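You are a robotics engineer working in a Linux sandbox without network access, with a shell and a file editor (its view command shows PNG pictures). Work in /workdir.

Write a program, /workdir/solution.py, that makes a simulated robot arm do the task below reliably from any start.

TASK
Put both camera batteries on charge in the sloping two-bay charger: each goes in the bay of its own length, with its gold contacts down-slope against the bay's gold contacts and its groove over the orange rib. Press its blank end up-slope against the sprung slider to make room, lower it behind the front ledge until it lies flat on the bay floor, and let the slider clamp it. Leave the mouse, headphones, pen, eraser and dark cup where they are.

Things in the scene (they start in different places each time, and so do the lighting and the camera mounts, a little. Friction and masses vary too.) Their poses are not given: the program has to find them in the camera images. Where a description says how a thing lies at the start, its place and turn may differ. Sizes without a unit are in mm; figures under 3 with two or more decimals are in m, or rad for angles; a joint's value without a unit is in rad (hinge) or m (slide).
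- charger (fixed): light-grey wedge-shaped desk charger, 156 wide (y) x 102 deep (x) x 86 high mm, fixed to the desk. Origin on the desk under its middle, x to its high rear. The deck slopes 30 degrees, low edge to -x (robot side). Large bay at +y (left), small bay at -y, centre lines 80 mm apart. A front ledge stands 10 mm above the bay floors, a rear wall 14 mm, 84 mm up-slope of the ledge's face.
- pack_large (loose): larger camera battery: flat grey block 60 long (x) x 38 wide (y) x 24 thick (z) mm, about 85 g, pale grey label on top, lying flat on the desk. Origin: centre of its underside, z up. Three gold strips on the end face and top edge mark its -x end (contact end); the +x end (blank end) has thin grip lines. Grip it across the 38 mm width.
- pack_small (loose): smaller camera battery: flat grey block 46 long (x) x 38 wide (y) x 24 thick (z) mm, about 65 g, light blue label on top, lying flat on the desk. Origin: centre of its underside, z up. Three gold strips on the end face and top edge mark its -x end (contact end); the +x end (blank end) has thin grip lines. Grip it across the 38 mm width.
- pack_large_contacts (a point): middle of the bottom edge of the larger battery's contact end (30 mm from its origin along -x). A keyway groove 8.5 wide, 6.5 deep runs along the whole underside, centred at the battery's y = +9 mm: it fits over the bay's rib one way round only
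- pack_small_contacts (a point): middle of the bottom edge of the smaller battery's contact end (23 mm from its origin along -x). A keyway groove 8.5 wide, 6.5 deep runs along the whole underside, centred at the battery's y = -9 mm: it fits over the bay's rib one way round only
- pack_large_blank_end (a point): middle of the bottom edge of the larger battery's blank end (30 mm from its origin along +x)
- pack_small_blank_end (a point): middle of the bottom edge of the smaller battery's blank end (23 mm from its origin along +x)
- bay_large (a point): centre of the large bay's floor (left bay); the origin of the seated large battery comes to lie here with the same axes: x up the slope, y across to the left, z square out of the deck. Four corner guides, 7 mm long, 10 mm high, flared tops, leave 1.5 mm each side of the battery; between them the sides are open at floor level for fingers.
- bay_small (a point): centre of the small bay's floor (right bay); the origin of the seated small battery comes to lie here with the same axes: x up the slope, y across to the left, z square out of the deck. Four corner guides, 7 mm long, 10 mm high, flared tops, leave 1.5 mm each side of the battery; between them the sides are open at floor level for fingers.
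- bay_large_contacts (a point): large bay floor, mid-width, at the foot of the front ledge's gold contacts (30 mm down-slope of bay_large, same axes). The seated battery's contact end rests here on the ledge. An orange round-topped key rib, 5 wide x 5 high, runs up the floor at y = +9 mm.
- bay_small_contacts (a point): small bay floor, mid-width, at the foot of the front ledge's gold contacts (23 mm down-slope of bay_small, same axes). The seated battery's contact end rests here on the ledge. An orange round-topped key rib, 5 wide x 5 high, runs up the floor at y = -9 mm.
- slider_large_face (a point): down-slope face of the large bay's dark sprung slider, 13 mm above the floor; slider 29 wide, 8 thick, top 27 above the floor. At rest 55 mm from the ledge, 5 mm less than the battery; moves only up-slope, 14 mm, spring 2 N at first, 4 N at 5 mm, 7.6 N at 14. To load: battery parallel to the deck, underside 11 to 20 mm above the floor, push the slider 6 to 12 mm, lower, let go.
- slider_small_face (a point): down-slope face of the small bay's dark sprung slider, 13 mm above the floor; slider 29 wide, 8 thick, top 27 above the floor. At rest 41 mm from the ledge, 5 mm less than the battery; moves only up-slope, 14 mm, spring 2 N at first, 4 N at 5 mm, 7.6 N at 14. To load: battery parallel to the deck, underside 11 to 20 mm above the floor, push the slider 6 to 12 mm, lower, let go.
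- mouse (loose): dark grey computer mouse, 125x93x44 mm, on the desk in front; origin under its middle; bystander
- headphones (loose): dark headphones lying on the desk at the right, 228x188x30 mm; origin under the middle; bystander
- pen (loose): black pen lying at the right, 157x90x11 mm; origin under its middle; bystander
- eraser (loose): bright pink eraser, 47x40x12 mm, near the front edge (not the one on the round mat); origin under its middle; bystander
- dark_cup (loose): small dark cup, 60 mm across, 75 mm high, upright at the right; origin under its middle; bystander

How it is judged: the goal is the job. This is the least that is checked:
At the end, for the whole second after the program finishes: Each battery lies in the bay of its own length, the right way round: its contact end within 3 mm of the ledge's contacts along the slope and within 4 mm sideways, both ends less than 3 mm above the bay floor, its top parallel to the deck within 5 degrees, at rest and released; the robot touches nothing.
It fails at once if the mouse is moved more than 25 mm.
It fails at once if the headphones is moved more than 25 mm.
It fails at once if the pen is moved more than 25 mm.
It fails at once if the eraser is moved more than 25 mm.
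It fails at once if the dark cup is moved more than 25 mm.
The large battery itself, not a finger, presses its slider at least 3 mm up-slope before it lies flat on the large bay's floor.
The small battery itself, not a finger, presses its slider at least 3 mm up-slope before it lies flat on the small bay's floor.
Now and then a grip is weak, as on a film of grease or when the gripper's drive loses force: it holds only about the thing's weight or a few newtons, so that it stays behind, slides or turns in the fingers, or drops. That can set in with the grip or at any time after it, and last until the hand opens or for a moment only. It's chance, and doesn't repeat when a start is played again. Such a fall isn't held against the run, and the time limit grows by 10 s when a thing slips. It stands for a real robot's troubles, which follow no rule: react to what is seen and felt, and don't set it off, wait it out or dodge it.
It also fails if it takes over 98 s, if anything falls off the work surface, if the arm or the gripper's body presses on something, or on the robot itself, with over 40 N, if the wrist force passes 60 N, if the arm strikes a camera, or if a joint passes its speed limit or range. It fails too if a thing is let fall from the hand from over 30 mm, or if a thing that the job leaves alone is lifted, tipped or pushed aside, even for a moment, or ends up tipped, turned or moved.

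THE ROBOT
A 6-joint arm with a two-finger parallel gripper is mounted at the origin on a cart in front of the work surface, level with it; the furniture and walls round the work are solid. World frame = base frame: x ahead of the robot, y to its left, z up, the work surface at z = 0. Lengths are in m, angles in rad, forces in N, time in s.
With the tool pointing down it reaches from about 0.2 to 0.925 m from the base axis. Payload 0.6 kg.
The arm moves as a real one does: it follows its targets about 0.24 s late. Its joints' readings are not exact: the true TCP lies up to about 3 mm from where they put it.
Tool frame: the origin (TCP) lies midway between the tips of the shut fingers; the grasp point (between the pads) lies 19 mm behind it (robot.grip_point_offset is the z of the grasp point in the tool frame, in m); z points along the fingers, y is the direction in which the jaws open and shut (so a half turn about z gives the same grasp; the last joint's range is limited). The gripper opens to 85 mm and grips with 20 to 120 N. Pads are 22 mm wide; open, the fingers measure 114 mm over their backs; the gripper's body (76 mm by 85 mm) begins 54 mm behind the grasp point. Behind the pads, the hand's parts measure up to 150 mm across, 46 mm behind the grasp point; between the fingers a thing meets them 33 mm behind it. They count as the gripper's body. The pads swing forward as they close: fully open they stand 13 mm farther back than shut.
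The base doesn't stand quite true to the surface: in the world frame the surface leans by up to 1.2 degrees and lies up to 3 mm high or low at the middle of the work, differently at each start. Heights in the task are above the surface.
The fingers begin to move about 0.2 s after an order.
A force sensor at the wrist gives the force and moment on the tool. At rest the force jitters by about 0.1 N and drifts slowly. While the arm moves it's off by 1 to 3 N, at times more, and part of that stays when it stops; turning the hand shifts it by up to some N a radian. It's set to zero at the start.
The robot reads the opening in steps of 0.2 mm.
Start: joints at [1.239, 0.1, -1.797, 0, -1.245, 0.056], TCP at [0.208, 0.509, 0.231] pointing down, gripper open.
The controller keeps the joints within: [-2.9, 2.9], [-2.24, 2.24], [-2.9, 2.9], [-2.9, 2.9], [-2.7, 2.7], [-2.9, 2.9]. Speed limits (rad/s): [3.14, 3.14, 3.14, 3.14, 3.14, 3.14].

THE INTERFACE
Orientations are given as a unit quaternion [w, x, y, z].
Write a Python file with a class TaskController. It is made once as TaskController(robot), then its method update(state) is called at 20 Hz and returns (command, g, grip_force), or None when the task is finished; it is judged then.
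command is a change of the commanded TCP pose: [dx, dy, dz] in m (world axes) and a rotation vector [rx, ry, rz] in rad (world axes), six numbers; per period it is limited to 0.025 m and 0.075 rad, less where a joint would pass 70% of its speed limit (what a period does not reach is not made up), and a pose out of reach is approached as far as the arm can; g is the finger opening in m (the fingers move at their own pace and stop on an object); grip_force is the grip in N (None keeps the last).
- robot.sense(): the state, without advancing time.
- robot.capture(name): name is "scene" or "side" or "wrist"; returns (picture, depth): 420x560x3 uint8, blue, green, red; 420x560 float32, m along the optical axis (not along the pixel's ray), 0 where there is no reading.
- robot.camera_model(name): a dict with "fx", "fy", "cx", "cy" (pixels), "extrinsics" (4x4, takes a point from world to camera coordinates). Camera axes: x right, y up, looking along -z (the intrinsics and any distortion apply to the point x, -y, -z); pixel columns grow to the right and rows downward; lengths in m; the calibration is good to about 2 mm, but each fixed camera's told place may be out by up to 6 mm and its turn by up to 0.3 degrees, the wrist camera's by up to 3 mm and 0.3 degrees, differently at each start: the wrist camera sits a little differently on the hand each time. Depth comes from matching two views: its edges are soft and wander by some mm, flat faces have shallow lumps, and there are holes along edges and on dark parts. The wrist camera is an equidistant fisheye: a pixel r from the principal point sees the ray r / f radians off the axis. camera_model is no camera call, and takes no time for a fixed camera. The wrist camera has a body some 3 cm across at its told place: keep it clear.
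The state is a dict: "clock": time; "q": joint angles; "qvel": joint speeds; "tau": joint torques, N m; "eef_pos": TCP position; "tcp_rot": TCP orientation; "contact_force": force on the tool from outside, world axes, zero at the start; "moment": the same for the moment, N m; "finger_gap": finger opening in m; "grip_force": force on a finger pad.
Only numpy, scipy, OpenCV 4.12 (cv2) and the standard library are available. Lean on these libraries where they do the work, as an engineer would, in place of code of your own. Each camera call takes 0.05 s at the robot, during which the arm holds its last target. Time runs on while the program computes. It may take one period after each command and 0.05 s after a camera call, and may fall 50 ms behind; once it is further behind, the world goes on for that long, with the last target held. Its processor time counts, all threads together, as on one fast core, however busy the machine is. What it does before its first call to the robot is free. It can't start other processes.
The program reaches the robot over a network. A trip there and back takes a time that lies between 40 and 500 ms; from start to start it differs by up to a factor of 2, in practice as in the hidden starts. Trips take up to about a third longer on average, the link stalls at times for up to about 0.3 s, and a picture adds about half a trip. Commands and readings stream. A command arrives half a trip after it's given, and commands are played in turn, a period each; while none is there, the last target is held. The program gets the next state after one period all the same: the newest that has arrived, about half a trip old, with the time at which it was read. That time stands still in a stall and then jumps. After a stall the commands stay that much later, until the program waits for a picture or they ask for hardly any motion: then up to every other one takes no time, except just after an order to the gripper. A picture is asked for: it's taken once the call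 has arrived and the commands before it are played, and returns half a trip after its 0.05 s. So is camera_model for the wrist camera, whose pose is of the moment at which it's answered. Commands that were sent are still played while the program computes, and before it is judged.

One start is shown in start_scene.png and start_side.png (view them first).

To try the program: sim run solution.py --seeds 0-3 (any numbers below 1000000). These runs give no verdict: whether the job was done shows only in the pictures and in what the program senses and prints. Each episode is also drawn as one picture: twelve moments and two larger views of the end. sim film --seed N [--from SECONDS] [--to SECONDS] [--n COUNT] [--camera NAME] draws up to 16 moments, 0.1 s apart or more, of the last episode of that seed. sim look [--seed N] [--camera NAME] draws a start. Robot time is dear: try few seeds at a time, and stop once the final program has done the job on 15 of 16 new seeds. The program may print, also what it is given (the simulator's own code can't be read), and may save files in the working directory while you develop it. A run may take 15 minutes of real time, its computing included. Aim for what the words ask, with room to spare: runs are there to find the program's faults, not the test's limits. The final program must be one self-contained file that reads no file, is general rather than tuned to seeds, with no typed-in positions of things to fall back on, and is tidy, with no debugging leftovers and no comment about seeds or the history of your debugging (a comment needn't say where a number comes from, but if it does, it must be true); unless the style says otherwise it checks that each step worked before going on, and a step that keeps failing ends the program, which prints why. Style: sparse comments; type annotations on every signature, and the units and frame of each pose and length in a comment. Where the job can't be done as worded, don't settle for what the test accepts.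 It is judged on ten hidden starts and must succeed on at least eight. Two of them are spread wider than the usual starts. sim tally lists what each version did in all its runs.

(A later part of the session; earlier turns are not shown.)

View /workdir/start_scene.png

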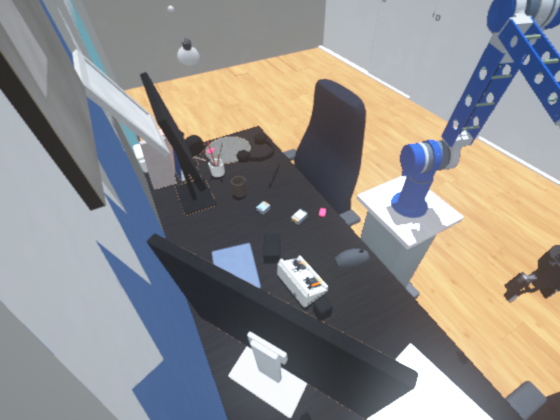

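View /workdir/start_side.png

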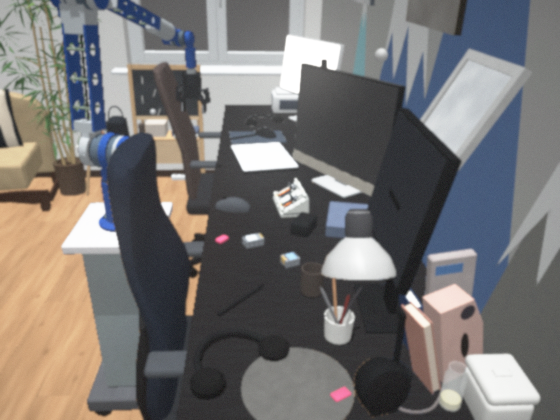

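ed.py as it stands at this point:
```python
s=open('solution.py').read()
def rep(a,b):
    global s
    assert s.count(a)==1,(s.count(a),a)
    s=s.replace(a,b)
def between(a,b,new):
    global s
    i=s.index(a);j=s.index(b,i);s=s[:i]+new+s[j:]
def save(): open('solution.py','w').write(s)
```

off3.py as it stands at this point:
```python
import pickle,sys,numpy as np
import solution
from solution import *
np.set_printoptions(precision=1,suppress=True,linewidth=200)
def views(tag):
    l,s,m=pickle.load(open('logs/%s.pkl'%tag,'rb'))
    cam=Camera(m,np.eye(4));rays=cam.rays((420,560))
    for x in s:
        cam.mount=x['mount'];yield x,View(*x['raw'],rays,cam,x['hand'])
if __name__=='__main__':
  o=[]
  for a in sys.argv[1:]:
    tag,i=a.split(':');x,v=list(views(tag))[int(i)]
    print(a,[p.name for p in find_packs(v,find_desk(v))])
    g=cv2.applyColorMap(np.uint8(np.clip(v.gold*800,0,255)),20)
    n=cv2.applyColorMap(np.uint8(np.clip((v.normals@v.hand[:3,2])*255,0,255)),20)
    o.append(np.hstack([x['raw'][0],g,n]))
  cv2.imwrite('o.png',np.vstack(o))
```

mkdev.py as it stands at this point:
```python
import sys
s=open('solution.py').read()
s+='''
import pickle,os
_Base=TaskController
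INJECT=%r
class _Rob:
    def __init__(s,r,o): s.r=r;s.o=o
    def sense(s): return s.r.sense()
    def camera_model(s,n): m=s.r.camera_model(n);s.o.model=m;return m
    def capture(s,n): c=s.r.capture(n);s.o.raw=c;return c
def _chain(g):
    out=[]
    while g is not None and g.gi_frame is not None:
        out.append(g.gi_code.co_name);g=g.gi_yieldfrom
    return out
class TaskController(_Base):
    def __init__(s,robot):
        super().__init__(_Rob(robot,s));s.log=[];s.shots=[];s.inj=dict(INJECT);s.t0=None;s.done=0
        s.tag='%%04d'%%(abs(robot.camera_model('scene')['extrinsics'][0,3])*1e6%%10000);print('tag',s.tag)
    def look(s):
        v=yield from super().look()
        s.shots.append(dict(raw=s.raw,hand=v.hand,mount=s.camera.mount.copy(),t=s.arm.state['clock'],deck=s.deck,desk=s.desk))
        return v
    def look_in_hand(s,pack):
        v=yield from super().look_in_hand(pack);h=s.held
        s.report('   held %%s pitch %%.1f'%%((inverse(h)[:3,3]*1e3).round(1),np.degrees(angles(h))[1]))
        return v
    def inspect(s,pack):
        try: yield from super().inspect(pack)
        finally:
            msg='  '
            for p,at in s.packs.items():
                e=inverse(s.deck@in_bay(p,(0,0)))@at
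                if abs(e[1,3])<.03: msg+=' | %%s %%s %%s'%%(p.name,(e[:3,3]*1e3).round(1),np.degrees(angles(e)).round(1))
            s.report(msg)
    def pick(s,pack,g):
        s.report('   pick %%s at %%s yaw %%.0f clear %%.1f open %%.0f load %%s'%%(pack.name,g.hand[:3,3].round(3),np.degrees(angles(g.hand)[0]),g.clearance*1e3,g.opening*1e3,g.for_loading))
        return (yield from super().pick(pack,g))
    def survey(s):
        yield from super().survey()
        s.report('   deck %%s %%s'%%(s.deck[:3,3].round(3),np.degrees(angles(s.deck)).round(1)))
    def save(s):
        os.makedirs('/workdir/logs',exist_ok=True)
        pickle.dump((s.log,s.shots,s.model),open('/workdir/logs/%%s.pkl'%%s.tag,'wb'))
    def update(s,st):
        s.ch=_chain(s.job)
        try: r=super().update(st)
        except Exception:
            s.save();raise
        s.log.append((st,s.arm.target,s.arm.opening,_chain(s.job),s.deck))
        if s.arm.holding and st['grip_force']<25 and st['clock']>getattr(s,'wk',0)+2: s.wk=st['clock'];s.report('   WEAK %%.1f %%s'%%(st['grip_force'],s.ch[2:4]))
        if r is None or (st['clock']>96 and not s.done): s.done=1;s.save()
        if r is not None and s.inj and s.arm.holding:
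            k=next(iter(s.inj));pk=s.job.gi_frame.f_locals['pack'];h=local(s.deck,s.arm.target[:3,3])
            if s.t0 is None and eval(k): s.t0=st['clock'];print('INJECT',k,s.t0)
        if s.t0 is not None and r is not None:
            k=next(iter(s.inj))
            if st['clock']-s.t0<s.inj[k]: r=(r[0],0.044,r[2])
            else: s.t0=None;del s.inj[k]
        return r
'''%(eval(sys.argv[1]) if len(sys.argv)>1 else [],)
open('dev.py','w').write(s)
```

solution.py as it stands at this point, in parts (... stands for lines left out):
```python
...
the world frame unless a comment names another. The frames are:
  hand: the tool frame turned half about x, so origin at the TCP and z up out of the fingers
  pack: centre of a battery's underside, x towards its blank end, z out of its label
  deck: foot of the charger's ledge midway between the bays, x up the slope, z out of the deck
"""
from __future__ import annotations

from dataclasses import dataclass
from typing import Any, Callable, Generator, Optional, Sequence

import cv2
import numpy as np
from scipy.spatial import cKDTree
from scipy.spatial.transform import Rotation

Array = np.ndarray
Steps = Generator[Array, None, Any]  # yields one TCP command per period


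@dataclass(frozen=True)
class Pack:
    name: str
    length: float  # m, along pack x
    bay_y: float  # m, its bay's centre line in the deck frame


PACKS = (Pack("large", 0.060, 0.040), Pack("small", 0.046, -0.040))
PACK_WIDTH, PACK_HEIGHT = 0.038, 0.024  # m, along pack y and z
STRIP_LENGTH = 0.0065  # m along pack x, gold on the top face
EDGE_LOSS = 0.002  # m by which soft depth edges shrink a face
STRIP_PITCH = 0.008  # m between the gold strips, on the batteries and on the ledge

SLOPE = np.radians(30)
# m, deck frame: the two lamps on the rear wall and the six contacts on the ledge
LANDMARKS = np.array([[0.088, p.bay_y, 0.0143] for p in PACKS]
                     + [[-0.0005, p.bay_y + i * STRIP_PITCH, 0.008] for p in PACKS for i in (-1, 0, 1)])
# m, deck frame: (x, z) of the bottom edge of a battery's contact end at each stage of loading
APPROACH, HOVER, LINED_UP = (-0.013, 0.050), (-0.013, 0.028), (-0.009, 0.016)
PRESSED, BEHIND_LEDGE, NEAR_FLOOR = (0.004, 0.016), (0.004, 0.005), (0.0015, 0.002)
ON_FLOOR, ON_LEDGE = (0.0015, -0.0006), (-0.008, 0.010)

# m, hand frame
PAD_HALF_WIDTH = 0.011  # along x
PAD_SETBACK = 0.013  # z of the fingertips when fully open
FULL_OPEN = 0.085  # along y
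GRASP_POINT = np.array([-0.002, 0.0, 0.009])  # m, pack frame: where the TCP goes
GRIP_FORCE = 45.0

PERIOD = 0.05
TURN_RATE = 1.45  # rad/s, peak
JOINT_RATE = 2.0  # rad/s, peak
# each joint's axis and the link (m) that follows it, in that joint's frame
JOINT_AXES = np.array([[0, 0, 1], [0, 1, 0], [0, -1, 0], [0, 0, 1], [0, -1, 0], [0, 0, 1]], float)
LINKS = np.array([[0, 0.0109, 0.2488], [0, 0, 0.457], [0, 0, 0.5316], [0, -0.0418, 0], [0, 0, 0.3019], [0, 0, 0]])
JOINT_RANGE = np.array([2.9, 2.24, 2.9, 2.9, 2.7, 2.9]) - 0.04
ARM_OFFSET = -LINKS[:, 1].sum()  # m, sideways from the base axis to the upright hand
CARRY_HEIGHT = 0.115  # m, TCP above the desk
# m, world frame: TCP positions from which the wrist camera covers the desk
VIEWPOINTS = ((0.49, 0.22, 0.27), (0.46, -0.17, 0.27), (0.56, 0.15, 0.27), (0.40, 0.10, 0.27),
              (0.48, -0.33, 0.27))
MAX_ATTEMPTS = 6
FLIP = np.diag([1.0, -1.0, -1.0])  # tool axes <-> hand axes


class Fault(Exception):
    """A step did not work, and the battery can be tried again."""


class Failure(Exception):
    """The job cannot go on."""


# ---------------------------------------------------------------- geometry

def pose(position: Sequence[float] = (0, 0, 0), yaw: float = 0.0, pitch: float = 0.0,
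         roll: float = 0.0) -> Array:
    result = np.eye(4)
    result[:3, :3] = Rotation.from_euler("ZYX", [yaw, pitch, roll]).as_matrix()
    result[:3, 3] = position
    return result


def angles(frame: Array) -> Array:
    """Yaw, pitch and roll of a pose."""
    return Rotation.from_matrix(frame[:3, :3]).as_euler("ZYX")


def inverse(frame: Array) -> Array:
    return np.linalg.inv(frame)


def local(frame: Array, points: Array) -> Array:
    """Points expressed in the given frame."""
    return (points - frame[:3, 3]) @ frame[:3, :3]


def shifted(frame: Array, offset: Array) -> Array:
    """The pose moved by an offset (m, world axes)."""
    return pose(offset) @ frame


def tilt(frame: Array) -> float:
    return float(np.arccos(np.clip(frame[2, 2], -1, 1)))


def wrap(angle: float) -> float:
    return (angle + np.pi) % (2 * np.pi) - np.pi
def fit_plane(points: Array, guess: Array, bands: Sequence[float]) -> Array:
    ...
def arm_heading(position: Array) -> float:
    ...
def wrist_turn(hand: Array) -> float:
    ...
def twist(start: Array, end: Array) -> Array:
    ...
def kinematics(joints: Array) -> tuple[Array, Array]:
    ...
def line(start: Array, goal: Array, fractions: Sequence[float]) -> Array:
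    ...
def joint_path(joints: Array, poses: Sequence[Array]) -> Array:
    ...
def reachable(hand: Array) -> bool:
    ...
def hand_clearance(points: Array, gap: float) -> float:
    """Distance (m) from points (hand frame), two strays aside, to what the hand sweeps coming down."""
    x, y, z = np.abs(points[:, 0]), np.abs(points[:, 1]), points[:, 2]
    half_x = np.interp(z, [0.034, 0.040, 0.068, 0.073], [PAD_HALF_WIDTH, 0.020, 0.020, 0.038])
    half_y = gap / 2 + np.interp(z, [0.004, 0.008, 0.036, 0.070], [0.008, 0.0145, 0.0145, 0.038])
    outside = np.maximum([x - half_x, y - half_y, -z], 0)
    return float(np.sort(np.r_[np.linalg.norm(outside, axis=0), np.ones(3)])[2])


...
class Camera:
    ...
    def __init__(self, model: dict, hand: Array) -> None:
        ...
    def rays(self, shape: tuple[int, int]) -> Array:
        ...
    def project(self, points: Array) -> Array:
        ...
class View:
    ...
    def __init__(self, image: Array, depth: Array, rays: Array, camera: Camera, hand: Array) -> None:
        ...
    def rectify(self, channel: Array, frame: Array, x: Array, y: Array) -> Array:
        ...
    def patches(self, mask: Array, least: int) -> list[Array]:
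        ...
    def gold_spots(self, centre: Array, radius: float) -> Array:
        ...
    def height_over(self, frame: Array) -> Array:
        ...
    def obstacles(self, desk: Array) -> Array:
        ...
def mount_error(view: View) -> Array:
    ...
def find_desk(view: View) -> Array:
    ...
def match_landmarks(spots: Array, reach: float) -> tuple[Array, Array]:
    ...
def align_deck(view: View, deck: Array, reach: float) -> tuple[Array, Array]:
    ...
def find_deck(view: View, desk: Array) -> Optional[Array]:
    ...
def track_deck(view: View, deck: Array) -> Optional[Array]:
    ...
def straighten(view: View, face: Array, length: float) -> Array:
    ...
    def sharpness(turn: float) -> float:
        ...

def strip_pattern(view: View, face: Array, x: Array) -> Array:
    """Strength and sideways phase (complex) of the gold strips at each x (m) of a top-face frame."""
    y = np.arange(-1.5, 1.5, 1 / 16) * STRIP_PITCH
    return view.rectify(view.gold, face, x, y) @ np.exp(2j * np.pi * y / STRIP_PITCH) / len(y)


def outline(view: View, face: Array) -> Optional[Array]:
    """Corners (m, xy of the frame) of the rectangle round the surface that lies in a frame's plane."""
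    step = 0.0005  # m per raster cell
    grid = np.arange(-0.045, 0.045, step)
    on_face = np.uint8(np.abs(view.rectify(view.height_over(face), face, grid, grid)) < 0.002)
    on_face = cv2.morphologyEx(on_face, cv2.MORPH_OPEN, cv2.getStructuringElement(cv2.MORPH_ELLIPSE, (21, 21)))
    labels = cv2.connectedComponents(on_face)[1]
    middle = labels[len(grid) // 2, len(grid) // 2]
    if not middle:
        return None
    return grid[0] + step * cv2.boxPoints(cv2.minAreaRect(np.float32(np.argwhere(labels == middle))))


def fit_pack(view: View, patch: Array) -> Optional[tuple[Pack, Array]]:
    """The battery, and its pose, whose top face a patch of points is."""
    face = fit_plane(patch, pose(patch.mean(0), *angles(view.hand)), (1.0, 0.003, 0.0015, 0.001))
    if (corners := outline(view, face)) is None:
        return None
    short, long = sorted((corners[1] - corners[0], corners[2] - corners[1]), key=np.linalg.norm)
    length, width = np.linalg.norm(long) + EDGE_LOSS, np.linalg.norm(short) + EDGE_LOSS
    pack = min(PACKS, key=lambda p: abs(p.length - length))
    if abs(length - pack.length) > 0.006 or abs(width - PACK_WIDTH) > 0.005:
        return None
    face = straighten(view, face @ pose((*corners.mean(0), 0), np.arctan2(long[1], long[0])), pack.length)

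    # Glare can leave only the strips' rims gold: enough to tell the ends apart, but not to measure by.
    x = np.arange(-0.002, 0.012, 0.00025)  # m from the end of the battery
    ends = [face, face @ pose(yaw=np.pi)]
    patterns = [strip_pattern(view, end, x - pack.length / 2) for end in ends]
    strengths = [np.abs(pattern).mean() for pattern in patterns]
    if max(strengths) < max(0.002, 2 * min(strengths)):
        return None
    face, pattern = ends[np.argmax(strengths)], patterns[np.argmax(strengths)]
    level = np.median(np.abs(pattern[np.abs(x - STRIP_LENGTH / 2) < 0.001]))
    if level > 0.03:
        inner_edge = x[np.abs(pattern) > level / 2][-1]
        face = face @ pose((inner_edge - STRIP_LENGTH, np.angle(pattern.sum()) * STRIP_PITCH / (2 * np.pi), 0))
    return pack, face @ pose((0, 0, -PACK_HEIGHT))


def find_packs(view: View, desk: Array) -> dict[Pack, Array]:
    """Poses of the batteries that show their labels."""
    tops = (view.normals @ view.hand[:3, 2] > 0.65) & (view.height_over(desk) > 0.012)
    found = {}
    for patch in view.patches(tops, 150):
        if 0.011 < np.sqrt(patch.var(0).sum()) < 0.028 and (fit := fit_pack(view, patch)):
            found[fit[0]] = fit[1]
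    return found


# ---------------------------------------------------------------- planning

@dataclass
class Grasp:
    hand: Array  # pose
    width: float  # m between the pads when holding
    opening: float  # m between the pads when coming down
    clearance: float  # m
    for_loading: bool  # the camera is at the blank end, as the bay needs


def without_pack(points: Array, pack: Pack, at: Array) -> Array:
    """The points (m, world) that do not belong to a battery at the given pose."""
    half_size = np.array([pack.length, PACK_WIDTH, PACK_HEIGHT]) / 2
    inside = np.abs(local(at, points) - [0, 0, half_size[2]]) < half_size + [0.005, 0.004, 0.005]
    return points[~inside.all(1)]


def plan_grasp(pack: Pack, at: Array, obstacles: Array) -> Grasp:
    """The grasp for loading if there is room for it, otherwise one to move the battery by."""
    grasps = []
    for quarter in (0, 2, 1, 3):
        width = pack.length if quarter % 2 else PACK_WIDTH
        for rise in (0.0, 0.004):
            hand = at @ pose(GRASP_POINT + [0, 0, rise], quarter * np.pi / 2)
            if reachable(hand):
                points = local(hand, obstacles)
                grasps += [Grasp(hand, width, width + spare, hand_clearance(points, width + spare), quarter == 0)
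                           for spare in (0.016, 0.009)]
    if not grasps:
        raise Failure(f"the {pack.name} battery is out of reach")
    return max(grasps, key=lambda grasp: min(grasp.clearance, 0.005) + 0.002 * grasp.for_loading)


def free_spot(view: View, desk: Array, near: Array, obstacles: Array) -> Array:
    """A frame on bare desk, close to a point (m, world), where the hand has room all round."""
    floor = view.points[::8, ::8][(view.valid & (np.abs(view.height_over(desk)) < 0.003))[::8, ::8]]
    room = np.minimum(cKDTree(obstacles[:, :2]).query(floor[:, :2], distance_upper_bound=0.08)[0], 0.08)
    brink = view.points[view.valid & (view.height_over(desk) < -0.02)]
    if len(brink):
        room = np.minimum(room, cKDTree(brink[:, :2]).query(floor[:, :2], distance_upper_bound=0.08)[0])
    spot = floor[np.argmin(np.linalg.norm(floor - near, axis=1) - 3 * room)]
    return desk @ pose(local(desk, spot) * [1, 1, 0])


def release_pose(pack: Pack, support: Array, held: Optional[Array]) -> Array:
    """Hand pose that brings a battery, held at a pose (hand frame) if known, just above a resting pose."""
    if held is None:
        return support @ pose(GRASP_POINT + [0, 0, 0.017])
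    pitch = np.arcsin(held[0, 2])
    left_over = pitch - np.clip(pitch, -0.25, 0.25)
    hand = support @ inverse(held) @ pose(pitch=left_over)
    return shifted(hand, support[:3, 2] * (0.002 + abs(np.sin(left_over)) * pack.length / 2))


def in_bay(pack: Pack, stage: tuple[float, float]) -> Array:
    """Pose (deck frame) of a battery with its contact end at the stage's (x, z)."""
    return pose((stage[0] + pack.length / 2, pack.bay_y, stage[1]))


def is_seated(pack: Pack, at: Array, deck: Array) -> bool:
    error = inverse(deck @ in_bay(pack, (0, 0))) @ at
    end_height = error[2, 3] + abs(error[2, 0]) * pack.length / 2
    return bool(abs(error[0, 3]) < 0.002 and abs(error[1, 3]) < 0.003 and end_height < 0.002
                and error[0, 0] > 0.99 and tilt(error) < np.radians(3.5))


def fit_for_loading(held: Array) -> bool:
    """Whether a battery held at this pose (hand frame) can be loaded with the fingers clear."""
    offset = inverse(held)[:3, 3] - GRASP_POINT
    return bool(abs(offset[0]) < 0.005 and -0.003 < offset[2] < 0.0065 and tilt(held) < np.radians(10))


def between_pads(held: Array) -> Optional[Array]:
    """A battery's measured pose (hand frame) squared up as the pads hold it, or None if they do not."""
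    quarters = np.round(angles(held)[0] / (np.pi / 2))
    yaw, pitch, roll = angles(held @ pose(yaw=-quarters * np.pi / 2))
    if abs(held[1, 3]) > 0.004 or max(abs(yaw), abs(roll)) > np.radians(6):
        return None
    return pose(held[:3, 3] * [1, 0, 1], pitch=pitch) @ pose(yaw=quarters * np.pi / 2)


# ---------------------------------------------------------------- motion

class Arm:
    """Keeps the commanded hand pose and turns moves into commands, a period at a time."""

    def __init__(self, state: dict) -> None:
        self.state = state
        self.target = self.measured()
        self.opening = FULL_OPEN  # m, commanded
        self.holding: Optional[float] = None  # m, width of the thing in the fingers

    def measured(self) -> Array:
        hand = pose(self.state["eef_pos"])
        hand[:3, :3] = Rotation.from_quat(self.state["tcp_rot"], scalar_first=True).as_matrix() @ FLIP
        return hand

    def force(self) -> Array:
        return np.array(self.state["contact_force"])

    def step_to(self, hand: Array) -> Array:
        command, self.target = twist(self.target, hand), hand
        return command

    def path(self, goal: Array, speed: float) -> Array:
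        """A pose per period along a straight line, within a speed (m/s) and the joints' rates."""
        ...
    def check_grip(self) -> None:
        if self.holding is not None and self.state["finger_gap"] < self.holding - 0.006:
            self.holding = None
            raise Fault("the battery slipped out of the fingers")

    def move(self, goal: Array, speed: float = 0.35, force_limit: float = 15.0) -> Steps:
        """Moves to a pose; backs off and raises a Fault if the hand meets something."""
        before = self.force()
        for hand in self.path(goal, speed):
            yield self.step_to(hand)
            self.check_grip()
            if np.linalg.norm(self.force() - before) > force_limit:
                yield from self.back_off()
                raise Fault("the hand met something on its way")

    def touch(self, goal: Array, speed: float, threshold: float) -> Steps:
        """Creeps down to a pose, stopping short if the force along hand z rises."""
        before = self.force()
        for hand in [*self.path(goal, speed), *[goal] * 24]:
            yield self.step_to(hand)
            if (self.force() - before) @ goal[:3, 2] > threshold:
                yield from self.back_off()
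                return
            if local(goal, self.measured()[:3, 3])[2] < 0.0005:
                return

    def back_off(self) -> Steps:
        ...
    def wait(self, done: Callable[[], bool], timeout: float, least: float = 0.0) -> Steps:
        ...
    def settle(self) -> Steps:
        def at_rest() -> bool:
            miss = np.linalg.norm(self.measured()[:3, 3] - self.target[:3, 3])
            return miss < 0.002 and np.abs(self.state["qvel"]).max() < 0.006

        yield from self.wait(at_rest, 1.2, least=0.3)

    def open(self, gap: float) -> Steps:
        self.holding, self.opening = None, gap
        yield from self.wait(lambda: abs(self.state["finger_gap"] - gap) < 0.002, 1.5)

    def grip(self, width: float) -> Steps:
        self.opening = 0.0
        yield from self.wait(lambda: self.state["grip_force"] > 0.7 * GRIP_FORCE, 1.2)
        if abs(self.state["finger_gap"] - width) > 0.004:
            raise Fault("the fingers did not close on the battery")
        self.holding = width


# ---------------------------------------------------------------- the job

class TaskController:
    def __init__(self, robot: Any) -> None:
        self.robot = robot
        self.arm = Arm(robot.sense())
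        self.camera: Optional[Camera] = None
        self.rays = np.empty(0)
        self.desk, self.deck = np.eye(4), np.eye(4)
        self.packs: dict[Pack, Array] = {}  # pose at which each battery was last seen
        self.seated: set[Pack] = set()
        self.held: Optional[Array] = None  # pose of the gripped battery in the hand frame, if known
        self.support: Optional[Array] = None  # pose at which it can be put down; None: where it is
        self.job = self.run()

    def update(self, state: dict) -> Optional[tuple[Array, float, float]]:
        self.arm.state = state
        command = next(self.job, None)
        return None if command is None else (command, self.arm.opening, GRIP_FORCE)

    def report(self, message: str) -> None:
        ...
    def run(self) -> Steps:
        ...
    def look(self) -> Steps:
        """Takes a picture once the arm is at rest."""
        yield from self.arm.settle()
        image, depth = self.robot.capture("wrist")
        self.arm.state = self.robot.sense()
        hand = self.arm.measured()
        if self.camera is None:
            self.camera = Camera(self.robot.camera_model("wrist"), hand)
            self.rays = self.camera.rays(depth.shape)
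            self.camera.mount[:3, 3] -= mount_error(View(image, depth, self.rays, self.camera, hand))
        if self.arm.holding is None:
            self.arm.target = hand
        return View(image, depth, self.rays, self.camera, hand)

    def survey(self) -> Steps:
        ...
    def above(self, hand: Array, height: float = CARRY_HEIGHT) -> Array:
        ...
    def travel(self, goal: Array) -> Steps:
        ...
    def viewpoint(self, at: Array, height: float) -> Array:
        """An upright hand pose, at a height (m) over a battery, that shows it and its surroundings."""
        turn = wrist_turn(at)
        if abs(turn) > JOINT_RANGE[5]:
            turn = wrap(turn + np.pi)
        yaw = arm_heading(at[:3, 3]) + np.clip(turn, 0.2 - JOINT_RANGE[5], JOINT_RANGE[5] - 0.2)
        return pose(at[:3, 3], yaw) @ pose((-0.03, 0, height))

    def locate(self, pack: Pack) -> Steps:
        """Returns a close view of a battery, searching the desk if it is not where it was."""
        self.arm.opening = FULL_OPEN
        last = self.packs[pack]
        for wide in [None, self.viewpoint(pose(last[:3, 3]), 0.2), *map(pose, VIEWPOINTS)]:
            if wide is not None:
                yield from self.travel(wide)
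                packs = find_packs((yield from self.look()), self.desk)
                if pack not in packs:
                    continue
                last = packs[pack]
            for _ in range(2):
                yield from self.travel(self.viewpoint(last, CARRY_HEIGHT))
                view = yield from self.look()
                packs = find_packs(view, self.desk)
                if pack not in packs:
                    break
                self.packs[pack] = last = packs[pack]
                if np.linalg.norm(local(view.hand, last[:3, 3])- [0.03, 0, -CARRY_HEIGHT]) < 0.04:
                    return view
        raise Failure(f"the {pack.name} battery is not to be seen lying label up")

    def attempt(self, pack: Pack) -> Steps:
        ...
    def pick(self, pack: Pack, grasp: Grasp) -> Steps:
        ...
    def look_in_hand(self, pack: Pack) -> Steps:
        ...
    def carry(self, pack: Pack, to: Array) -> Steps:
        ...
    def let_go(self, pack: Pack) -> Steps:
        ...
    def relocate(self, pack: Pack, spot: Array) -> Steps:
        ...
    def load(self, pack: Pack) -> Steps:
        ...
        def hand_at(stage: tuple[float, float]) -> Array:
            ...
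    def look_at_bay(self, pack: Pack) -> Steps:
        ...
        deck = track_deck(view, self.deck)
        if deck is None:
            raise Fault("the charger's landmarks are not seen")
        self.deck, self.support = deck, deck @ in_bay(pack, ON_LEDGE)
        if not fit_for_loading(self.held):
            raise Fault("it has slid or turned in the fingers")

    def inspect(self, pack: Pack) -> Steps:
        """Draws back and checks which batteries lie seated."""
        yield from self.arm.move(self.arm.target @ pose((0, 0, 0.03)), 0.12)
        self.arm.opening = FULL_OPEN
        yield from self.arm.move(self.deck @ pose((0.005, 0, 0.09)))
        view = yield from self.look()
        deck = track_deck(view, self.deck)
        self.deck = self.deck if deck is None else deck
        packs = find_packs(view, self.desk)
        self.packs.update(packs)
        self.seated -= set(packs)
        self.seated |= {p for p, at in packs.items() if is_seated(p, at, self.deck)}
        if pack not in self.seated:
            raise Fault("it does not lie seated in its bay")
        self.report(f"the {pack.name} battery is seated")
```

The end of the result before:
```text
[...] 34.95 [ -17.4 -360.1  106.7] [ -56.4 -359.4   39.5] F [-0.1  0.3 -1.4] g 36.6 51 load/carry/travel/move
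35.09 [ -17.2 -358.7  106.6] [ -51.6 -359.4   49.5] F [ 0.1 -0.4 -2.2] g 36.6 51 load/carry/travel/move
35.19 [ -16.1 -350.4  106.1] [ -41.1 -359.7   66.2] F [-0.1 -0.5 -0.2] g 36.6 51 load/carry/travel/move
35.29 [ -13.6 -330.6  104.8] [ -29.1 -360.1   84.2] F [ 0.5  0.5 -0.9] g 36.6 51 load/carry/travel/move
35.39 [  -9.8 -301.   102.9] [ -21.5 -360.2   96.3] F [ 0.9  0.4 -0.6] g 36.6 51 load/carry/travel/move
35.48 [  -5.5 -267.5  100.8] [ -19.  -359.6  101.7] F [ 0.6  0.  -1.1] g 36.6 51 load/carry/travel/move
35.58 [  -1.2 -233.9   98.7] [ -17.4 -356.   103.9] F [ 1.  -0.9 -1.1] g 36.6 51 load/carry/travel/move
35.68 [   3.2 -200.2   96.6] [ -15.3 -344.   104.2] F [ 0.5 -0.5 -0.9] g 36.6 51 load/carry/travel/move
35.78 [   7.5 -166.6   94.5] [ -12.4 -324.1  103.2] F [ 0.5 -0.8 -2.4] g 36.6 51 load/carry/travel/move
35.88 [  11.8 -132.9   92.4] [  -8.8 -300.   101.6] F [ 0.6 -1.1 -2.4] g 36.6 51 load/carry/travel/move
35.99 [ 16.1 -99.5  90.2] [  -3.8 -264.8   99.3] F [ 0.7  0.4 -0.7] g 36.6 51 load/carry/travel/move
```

```bash
cd /workdir; cp solution.py old2.py; python3 - <<'E'
from ed import *
rep('''    bay_y: float  # m, its bay's centre line in the deck frame

''','''    bay_y: float  # m, its bay's centre line in the deck frame

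    @property
    def size(self) -> Array:
        """Extent (m) along the pack frame's axes."""
        return np.array([self.length, PACK_WIDTH, PACK_HEIGHT])

''')
rep("EDGE_LOSS = 0.002  # m by which soft depth edges shrink a face\n","")
rep("ON_FLOOR, ON_LEDGE = (0.0015, -0.0006), (-0.008, 0.010)","ON_FLOOR = (0.0015, -0.0006)")
rep("GRASP_POINT = np.array([-0.002, 0.0, 0.009])","GRASP_POINT = np.array([-0.002, 0.0, 0.0095])")
rep("GRIP_FORCE = 45.0\n","GRIP_FORCE = 45.0\nROLL_LEAN = np.radians(38)  # the hand leans this far each way to roll a battery onto its next face\n")
rep("FLIP = np.diag","QUARTER_TURNS = Rotation.create_group(\"O\").as_matrix()\nFLIP = np.diag")
rep("""    half_y = gap / 2 + np.interp(z, [0.004, 0.008, 0.036, 0.070], [0.008, 0.0145, 0.0145, 0.038])
""","""    half_x[(z > 0.115) & (points[:, 0] > 0)] = 0.088  # the camera
    half_y = gap / 2 + np.interp(z, [0.004, 0.008, 0.036, 0.070], [0.008, 0.0145, 0.0145, 0.038])
""")
between("def outline","    # Glare can",'''def outline(view: View, face: Array, below: float = 0.002) -> tuple[Array, Array]:
    """A frame centred on, and x along, the rectangle lying in a frame's plane or up to a depth (m) below.

    Also returns its length and width (m), which are zero if there is none.
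    """
    step = 0.0005  # m per raster cell
    grid = np.arange(-0.05, 0.05, step)
    heights = view.height_over(face)

    def cells(frame: Array) -> Array:
        height = view.rectify(heights, frame, grid, grid)
        mask = cv2.morphologyEx(np.uint8((height > -below) & (height < 0.002)), cv2.MORPH_OPEN,
                                cv2.getStructuringElement(cv2.MORPH_ELLIPSE, (21, 21)))
        labels = cv2.connectedComponents(mask)[1]
        return (labels > 0) & (labels == labels[len(grid) // 2, len(grid) // 2])

    mask = cells(face)
    if mask.any():
        corners = grid[0] + step * cv2.boxPoints(cv2.minAreaRect(np.float32(np.argwhere(mask))))
        long = max(corners[1] - corners[0], corners[2] - corners[1], key=np.linalg.norm)
        face = face @ pose((*corners.mean(0), 0), np.arctan2(long[1], long[0]))
        mask = cells(face)
    if not mask.any():
        return face, np.zeros(2)
    widths = mask.sum(1)
    width = np.median(widths[widths > 0])
    first, last = grid[widths > 0.88 * width][[0, -1]]  # leaves out a narrower slider level with the face
    edge_loss = 0.003  # m, from the soft edges of the depth picture
    return face @ pose(((first + last) / 2, 0, 0)), np.array([last - first, width * step]) + edge_loss


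def top_faces(view: View, desk: Array) -> list[Array]:
    """Frames in the battery-sized flat faces that are turned towards the hand."""
    tops = (view.normals @ view.hand[:3, 2] > 0.65) & (view.height_over(desk) > 0.012)
    return [fit_plane(patch, pose(patch.mean(0), *angles(view.hand)), (1.0, 0.003, 0.0015, 0.001))
            for patch in view.patches(tops, 150) if 0.009 < np.sqrt(patch.var(0).sum()) < 0.028]


def fit_pack(view: View, face: Array) -> Optional[tuple[Pack, Array]]:
    """The battery, and its pose, whose labelled face a frame lies in."""
    face, size = outline(view, face)
    pack = min(PACKS, key=lambda p: abs(p.length - size[0]))
    if np.abs(size - pack.size[:2]).max() > 0.006:
        return None
    face = straighten(view, face, pack.length)

''')
between("def find_packs","# ---------------------------------------------------------------- planning",'''def find_packs(view: View, desk: Array) -> dict[Pack, Array]:
    """Poses of the batteries that show their labels."""
    return dict(filter(None, (fit_pack(view, face) for face in top_faces(view, desk))))


def find_tumbled(view: View, desk: Array, pack: Pack, last: Array) -> Optional[Array]:
    """Pose of a battery on its back, side or end; of those that look alike, the nearest to its last pose."""
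    for face in top_faces(view, desk):
        face, flat_size = outline(view, face)
        if abs(flat_size[1] - PACK_HEIGHT) > 0.005:  # the groove leaves that much of the underside, too
            continue
        height = local(desk, face[:3, 3])[2]
        face, size = outline(view, face, 0.009) if height < 0.03 else (face, flat_size)
        poses = []
        for turn in QUARTER_TURNS:
            if turn[2, 2] < 0.5 and np.all(np.abs(np.abs(turn) @ pack.size - [*size, height]) < [0.007, 0.007, 0.003]):
                centre = face @ pose((0, 0, -height / 2))
                centre[:3, :3] = centre[:3, :3] @ turn
                poses.append(centre @ pose((0, 0, -PACK_HEIGHT / 2)))
        if poses:
            return max(poses, key=lambda at: at[:3, 2] @ last[:3, 2])
    return None


''')
between("@dataclass\nclass Grasp","def in_bay",'''@dataclass
class Grasp:
    hand: Array  # pose
    width: float  # m between the pads when holding
    opening: float  # m between the pads when coming down
    clearance: float  # m
    lean: float  # pitch of the hand from square to the battery; set down at the opposite lean, it rolls
    for_loading: bool  # label up with the camera at the blank end, as the bay needs


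def label_up(at: Array) -> bool:
    return bool(at[2, 2] > 0.5)


def lowest_point(pack: Pack, at: Array, desk: Array) -> float:
    """Height (m) of a battery's lowest corner over the desk."""
    centre = inverse(desk) @ at @ pose((0, 0, PACK_HEIGHT / 2))
    return float(centre[2, 3] - np.abs(centre[2, :3]) @ pack.size / 2)


def without_pack(points: Array, pack: Pack, at: Array) -> Array:
    """The points (m, world) that do not belong to a battery at the given pose."""
    inside = np.abs(local(at, points) - [0, 0, PACK_HEIGHT / 2]) < pack.size / 2 + 0.0045
    return points[~inside.all(1)]


def grasp_options(pack: Pack, at: Array) -> list[tuple[Array, float]]:
    """Hand poses for gripping a battery, each with its lean, the more useful first."""
    if label_up(at):
        return [(at @ pose(GRASP_POINT + [0, 0, rise], quarter * np.pi / 2), 0.0)
                for quarter in (0, 2, 1, 3) for rise in (0.0, 0.004)]
    rolls, moves = [], []
    for turn in QUARTER_TURNS:
        square = at @ pose((0, 0, PACK_HEIGHT / 2))
        square[:3, :3] = square[:3, :3] @ turn
        if square[2, 2] > 0.9:
            moves.append((square, 0.0))
            for side in (-1, 1):
                if side * turn[2, 0] > turn[2, 2] + 0.5:  # this roll brings the label higher
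                    rolls.append((square @ pose(pitch=side * ROLL_LEAN), side * ROLL_LEAN))
    return sorted(rolls, key=lambda roll: abs(wrist_turn(roll[0]))) + moves


def plan_grasp(pack: Pack, at: Array, obstacles: Array) -> Grasp:
    """A grasp to load or roll the battery if there is room for one, otherwise one to move it by."""
    grasps = []
    for hand, lean in grasp_options(pack, at):
        if reachable(hand):
            held, points = inverse(hand) @ at, local(hand, obstacles)
            width = float(np.abs(held[1, :3]) @ pack.size)
            grasps += [Grasp(hand, width, width + spare, hand_clearance(points, width + spare), lean,
                             label_up(at) and held[0, 0] > 0.9) for spare in (0.016, 0.009)]
    if not grasps:
        raise Failure(f"the {pack.name} battery is out of reach")
    return max(grasps, key=lambda g: min(g.clearance, 0.005) + 0.002 * (g.for_loading or g.lean != 0))


def free_spot(view: View, desk: Array, near: Array, obstacles: Array) -> Array:
    """A point of bare desk, close to a given one, with room all round for the hand (m, world)."""
    height = view.height_over(desk)
    floor = view.points[::8, ::8][(view.valid & (np.abs(height) < 0.003))[::8, ::8]]
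    beyond_edge = view.points[::4, ::4][((view.depth > 0) & (height < -0.02))[::4, ::4]]
    eye = view.eye[:3, 3]
    brink = eye + (beyond_edge - eye) * (local(desk, eye)[2] / ((eye - beyond_edge) @ desk[:3, 2]))[:, None]
    room = cKDTree(np.vstack([obstacles, brink])[:, :2]).query(floor[:, :2], distance_upper_bound=0.09)[0]
    return floor[np.argmin(np.linalg.norm(floor - near, axis=1) - 3 * np.minimum(room, 0.09))]


def plan_setting_down(grasp: Grasp, held: Array, spot: Array, obstacles: Array) -> Array:
    """A hand pose over a spot (m, world) that leaves the battery easier to grip for loading."""
    options = []
    for turn in sorted(np.radians([-135, -90, -45, 0, 45, 90, 135]), key=lambda t: abs(t - wrist_turn(grasp.hand))):
        hand = pose(spot + [0, 0, GRASP_POINT[2]], arm_heading(spot) + turn, -grasp.lean)
        at = hand @ held
        if reachable(hand) and not (label_up(at) and abs(wrist_turn(at)) > 2.5):
            options.append((min(hand_clearance(local(hand, obstacles), grasp.opening), 0.015), hand))
    if not options:
        raise Failure("there is no place to set the battery down")
    return max(options, key=lambda option: option[0])[1]


''')
between("def is_seated","def between_pads",'''def seat_error(pack: Pack, at: Array, deck: Array) -> Array:
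    """How far (m, deck frame) a battery's contact end and blank end are from their seated places."""
    ends = np.array([[-0.5, 0, 0], [0.5, 0, 0]]) * pack.length
    error = inverse(deck @ in_bay(pack, (0, 0))) @ at
    return ends @ error[:3, :3].T + error[:3, 3] - ends


def is_seated(pack: Pack, at: Array, deck: Array) -> bool:
    return bool(np.all(np.abs(seat_error(pack, at, deck)) < [0.0025, 0.003, 0.0025])
                and tilt(inverse(deck) @ at) < np.radians(4))


def fit_for_loading(held: Array) -> bool:
    """Whether a battery held at this pose (hand frame) can be loaded with the fingers clear."""
    offset = inverse(held)[:3, 3] - GRASP_POINT
    return bool(abs(offset[0]) < 0.006 and -0.003 < offset[2] < 0.0065 and tilt(held) < np.radians(10))


''')
between("class Arm","    def measured",'''class Arm:
    """Keeps the commanded hand pose and turns moves into commands, a period at a time."""

    def __init__(self, state: dict) -> None:
        self.state = state
        self.recent = deque([state], maxlen=7)
        self.target = self.measured()
        self.opening = FULL_OPEN  # m, commanded
        self.holding: Optional[float] = None  # m, width of the thing in the fingers
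        self.needs_firm_grip = False

    def read(self, state: dict) -> None:
        self.state = state
        self.recent.append(state)

''')
rep("from dataclasses","from collections import deque\nfrom dataclasses")
rep('''    def step_to(''','''    def steady_force(self) -> Array:
        return np.median([state["contact_force"] for state in self.recent], axis=0)

    def step_to(''')
s=__import__('ed').s
import ed
ed.s=ed.s.replace("before = self.force()","before = self.steady_force()")
rep('''            raise Fault("the battery slipped out of the fingers")
''','''            raise Fault("it slipped out of the fingers")
        if self.needs_firm_grip and all(state["grip_force"] < GRIP_FORCE / 2 for state in self.recent):
            raise Fault("the grip has gone weak")
''')
between("    def open(","# ---------------------------------------------------------------- the job",'''    def open(self, gap: float) -> Steps:
        self.holding, self.opening, self.needs_firm_grip = None, gap, False
        yield from self.wait(lambda: abs(self.state["finger_gap"] - gap) < 0.002, 1.5)

    def grip(self, width: float) -> Steps:
        self.opening = 0.0
        yield from self.wait(lambda: self.recent[-3]["grip_force"] > 0.7 * GRIP_FORCE, 1.3)
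        if abs(self.state["finger_gap"] - width) > 0.004:
            raise Fault("the fingers did not close on it")
        if self.state["grip_force"] < GRIP_FORCE / 2:
            raise Fault("the grip is weak")
        self.holding, self.needs_firm_grip = width, True


''')
rep("""        self.held: Optional[Array] = None  # pose of the gripped battery in the hand frame, if known
        self.support: Optional[Array] = None  # pose at which it can be put down; None: where it is
""","""        self.held = np.eye(4)  # pose of the gripped battery in the hand frame
        self.rest = np.eye(4)  # hand pose at which it can be put down on the desk
""")
rep("        self.arm.state = state\n        command","        self.arm.read(state)\n        command")
rep("self.arm.state = self.robot.sense()","self.arm.read(self.robot.sense())")
between("    def locate","    def inspect",'''    def spot(self, pack: Pack, hand: Array) -> Steps:
        """Looks for a battery from a hand pose; returns the view if it is seen."""
        yield from self.travel(hand)
        view = yield from self.look()
        desk = find_desk(view)
        at = find_packs(view, desk).get(pack)
        if at is None:
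            at = find_tumbled(view, desk, pack, self.packs[pack])
        if at is None:
            return None
        self.packs[pack] = at
        return view

    def locate(self, pack: Pack) -> Steps:
        """Returns a close view of a battery, searching the desk if it is not where it was."""
        self.arm.opening = FULL_OPEN
        last = self.packs[pack]
        for start in (self.viewpoint(last, CARRY_HEIGHT), self.viewpoint(last, 0.2) @ pose((-0.03, 0, 0)),
                      *map(pose, VIEWPOINTS)):
            view = yield from self.spot(pack, start)
            if view and np.linalg.norm(local(view.hand, self.packs[pack][:3, 3]) - [0.03, 0, -CARRY_HEIGHT]) > 0.045:
                view = yield from self.spot(pack, self.viewpoint(self.packs[pack], CARRY_HEIGHT))
            if view:
                return view
        raise Failure(f"the {pack.name} battery is not to be found")

    def attempt(self, pack: Pack) -> Steps:
        """Loads a battery, or else moves or rolls it so that it can be loaded."""
        view = yield from self.locate(pack)
        at = self.packs[pack]
        deck = track_deck(view, self.deck)
        if deck is not None and is_seated(pack, at, deck):
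            self.seated.add(pack)
            return
        desk = find_desk(view)
        obstacles = without_pack(view.obstacles(desk), pack, at)
        grasp = plan_grasp(pack, at, obstacles)
        self.held = inverse(grasp.hand) @ at
        if lowest_point(pack, at, desk) < 0.005:
            self.desk, self.rest = desk, grasp.hand
        if grasp.for_loading:
            yield from self.pick(grasp)
            yield from self.check_hold(pack)
            yield from self.load(pack)
            yield from self.inspect(pack)
        else:
            self.report(f"{'rolling' if grasp.lean else 'moving'} the {pack.name} battery to grip it anew")
            rest = plan_setting_down(grasp, self.held, free_spot(view, desk, at[:3, 3], obstacles), obstacles)
            yield from self.pick(grasp)
            self.desk, self.rest = desk, rest
            yield from self.let_go(pack)

    def pick(self, grasp: Grasp) -> Steps:
        self.arm.opening = grasp.opening
        yield from self.arm.move(self.above(grasp.hand @ pose((0, 0, 0.06))))
        yield from self.arm.move(grasp.hand @ pose((0, 0, 0.025)), 0.25)
        yield from self.arm.move(grasp.hand, 0.08 if grasp.clearance > 0.003 else 0.015, force_limit=8.0)
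        yield from self.arm.settle()
        yield from self.arm.grip(grasp.width)
        yield from self.arm.move(grasp.hand @ pose((0, 0, 0.025)), 0.08, force_limit=25.0)

    def look_in_hand(self, pack: Pack) -> Steps:
        """Measures the battery's pose in the hand; returns the view if it is seen between the pads."""
        view = yield from self.look()
        self.arm.check_grip()
        at = find_packs(view, self.desk).get(pack)
        held = None if at is None else between_pads(inverse(view.hand) @ at)
        if held is None:
            return None
        self.held, self.packs[pack] = held, at
        return view

    def check_hold(self, pack: Pack) -> Steps:
        """Returns a view that shows the battery sitting in the fingers as loading needs it."""
        view = yield from self.look_in_hand(pack)
        if view is None or not fit_for_loading(self.held):
            raise Fault("it has slid or turned in the fingers")
        return view

    def carry(self, pack: Pack, hand: Array) -> Steps:
        """Travels to a pose with the battery, noting where that was if it is lost on the way."""
        try:
            yield from self.travel(hand)
        finally:
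            self.packs[pack] = self.arm.measured() @ self.held

    def resting_hand(self, pack: Pack, gap: float) -> Array:
        """The rest pose at the height that leaves a gap (m) between the held battery and the desk."""
        rise = gap - lowest_point(pack, self.rest @ self.held, self.desk)
        return self.above(shifted(self.rest, self.desk[:3, 2] * rise), GRASP_POINT[2])

    def draw_back(self, distance: float) -> Steps:
        """Moves back along the fingers (m), unless the hand is clear of everything already."""
        if local(self.desk, self.arm.target[:3, 3])[2] < CARRY_HEIGHT - 0.01:
            yield from self.arm.move(self.arm.target @ pose((0, 0, distance)), 0.2, force_limit=35.0)

    def let_go(self, pack: Pack) -> Steps:
        """Puts the battery down on the desk if it is still held, opens the fingers and draws back."""
        self.arm.needs_firm_grip = False
        if self.arm.holding is not None:
            over = self.resting_hand(pack, 0.025)
            if np.linalg.norm(twist(self.arm.target, over) * [1, 1, 0, 0.1, 0.1, 0.1]) > 0.015:
                yield from self.draw_back(0.03)
                yield from self.carry(pack, over)
            gap = 0.004
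            if label_up(over @ self.held):
                yield from self.arm.move(over, 0.2)
                gap = 0.002 if (yield from self.look_in_hand(pack)) else 0.010
            yield from self.arm.move(self.resting_hand(pack, gap), 0.06, force_limit=10.0)
            self.packs[pack] = self.arm.target @ self.held
        if self.arm.opening == 0 and self.arm.state["finger_gap"] > 0.01:
            yield from self.arm.settle()
            yield from self.arm.open(min(self.arm.state["finger_gap"] + 0.012, FULL_OPEN))
        yield from self.draw_back(0.05)

    def hand_at(self, pack: Pack, stage: tuple[float, float]) -> Array:
        return self.deck @ in_bay(pack, stage) @ inverse(self.held)

    def load(self, pack: Pack) -> Steps:
        """Presses the slider back with the battery, lowers it behind the ledge and lets go."""
        yield from self.carry(pack, self.hand_at(pack, APPROACH))
        yield from self.arm.move(self.hand_at(pack, HOVER), 0.1)
        yield from self.look_at_bay(pack)
        yield from self.arm.move(self.hand_at(pack, LINED_UP), 0.04, force_limit=10.0)
        yield from self.press_slider(pack)
        self.arm.needs_firm_grip = False
        yield from self.arm.move(self.hand_at(pack, BEHIND_LEDGE), 0.015, force_limit=8.0)
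        yield from self.arm.move(self.hand_at(pack, NEAR_FLOOR), 0.015, force_limit=8.0)
        seen = yield from self.look_in_hand(pack)
        contact_end = seat_error(pack, self.packs[pack], self.deck)[0]
        if not seen or contact_end[0] < -0.002 or contact_end[2] > 0.008:
            raise Fault("it has not gone down behind the ledge")
        if fit_for_loading(self.held):
            yield from self.arm.touch(self.hand_at(pack, ON_FLOOR), 0.004, 3.0)
        yield from self.arm.open(PACK_WIDTH + 0.012)

    def press_slider(self, pack: Pack) -> Steps:
        """Pushes up the slope until the battery's contact end is seen to clear the ledge."""
        for _ in range(3):
            yield from self.arm.move(self.hand_at(pack, PRESSED), 0.025)
            yield from self.look_at_bay(pack)
            error = seat_error(pack, self.packs[pack], self.deck) - [PRESSED[0], 0, PRESSED[1]]
            if np.all(np.abs(error) < [0.0022, 0.002, 0.0025]):
                yield from self.arm.move(self.hand_at(pack, PRESSED), 0.02)
                return
        raise Fault("it does not press the slider back")

    def look_at_bay(self, pack: Pack) -> Steps:
        """Measures battery and charger in one picture, so that the camera's and the arm's errors cancel."""
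        deck = track_deck((yield from self.check_hold(pack)), self.deck)
        if deck is None:
            raise Fault("the charger's landmarks are not seen")
        self.deck = deck

''')
rep("""            self.holding = None
            raise Fault("it slipped""","""            self.holding, self.needs_firm_grip = None, False
            raise Fault("it slipped""")
rep("MAX_ATTEMPTS = 6","MAX_ATTEMPTS = 7")
save()
s2=open('mkdev.py').read()
s2=s2.replace("def pick(s,pack,g):","def pick(s,g):").replace("pick %%s at","pick lean %%.1f at").replace("%%(pack.name,g.hand","%%(g.lean,g.hand").replace("pick(pack,g)","pick(g)")
s2=s2.replace("s.report('   held %%s pitch %%.1f'%%((inverse(h)[:3,3]*1e3).round(1),np.degrees(angles(h))[1]))","e=seat_error(pack,s.packs[pack],s.deck)*1e3\n        s.report('   held %%s pitch %%.1f %%s %%s'%%((inverse(h)[:3,3]*1e3).round(1),np.degrees(np.arcsin(h[0,2])),'' if v else 'UNSEEN',e.round(1).tolist() if abs(e).max()<40 else ''))")
open('mkdev.py','w').write(s2)
E
cat > off5.py <<'E'
from off3 import *
import old2,glob,os
for f in sorted(glob.glob('logs/*.pkl')):
  tag=f[5:9];D=[]
  for i,(x,v) in enumerate(views(tag)):
    desk=find_desk(v);p={k.name:a for k,a in find_packs(v,desk).items()};o={k.name:a for k,a in old2.find_packs(v,desk).items()}
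    if set(p)!=set(o): print(tag,i,list(p),list(o))
    D+=[local(o[k],p[k][:3,3])*1e3 for k in p if k in o]
    for k in PACKS:
        t=find_tumbled(v,desk,k,np.eye(4))
        if t is not None: print('tumbled',tag,i,k.name,t[:3,3]*1e3,t[:3,2])
  print(tag,np.abs(D).max(0))
E
python3 off5.py
```

```text
0426 1 ['large'] ['large', 'small']
0426 11 ['small'] ['large', 'small']
0426 [0.7 0.  0. ]
3150 0 ['small'] ['large']
3150 1 ['small'] ['large', 'small']
3150 10 ['small'] ['large', 'small']
3150 [0.5 0.  0. ]
3626 1 ['large'] ['small', 'large']
3626 2 ['large'] ['large', 'small']
3626 10 ['small'] ['large', 'small']
3626 [0.2 0.1 0. ]
6347 10 ['small'] ['large', 'small']
6347 [2.  1.2 0. ]
7134 10 ['small'] ['large', 'small']
tumbled 7134 11 small [528.4 138.9  26.1] [ 0.  0. -1.]
7134 14 [] ['small']
tumbled 7134 14 small [525.3 137.9  26.8] [ 0.  0. -1.]
7134 15 [] ['large']
tumbled 7134 17 small [523.2 140.1  25.7] [-0.  0. -1.]
7134 [1.  0.1 0. ]
7197 10 ['small'] ['large', 'small']
7197 [3.5 0.2 0. ]
7850 13 ['small'] ['large', 'small']
7850 [0.5 0.1 0. ]
8797 10 ['small'] ['large', 'small']
8797 [0.3 0.2 0. ]
8841 0 [] ['small']
8841 1 ['small'] ['large', 'small']
8841 10 ['small'] ['large', 'small']
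8841 [0.7 0.  0. ]
9272 0 ['small'] ['small', 'large']
9272 1 ['small'] ['small', 'large']
9272 10 ['small'] ['large', 'small']
9272 [0.7 0.  0. ]
9558 13 ['small'] ['large', 'small']
9558 [0.5 0.2 0. ]
```

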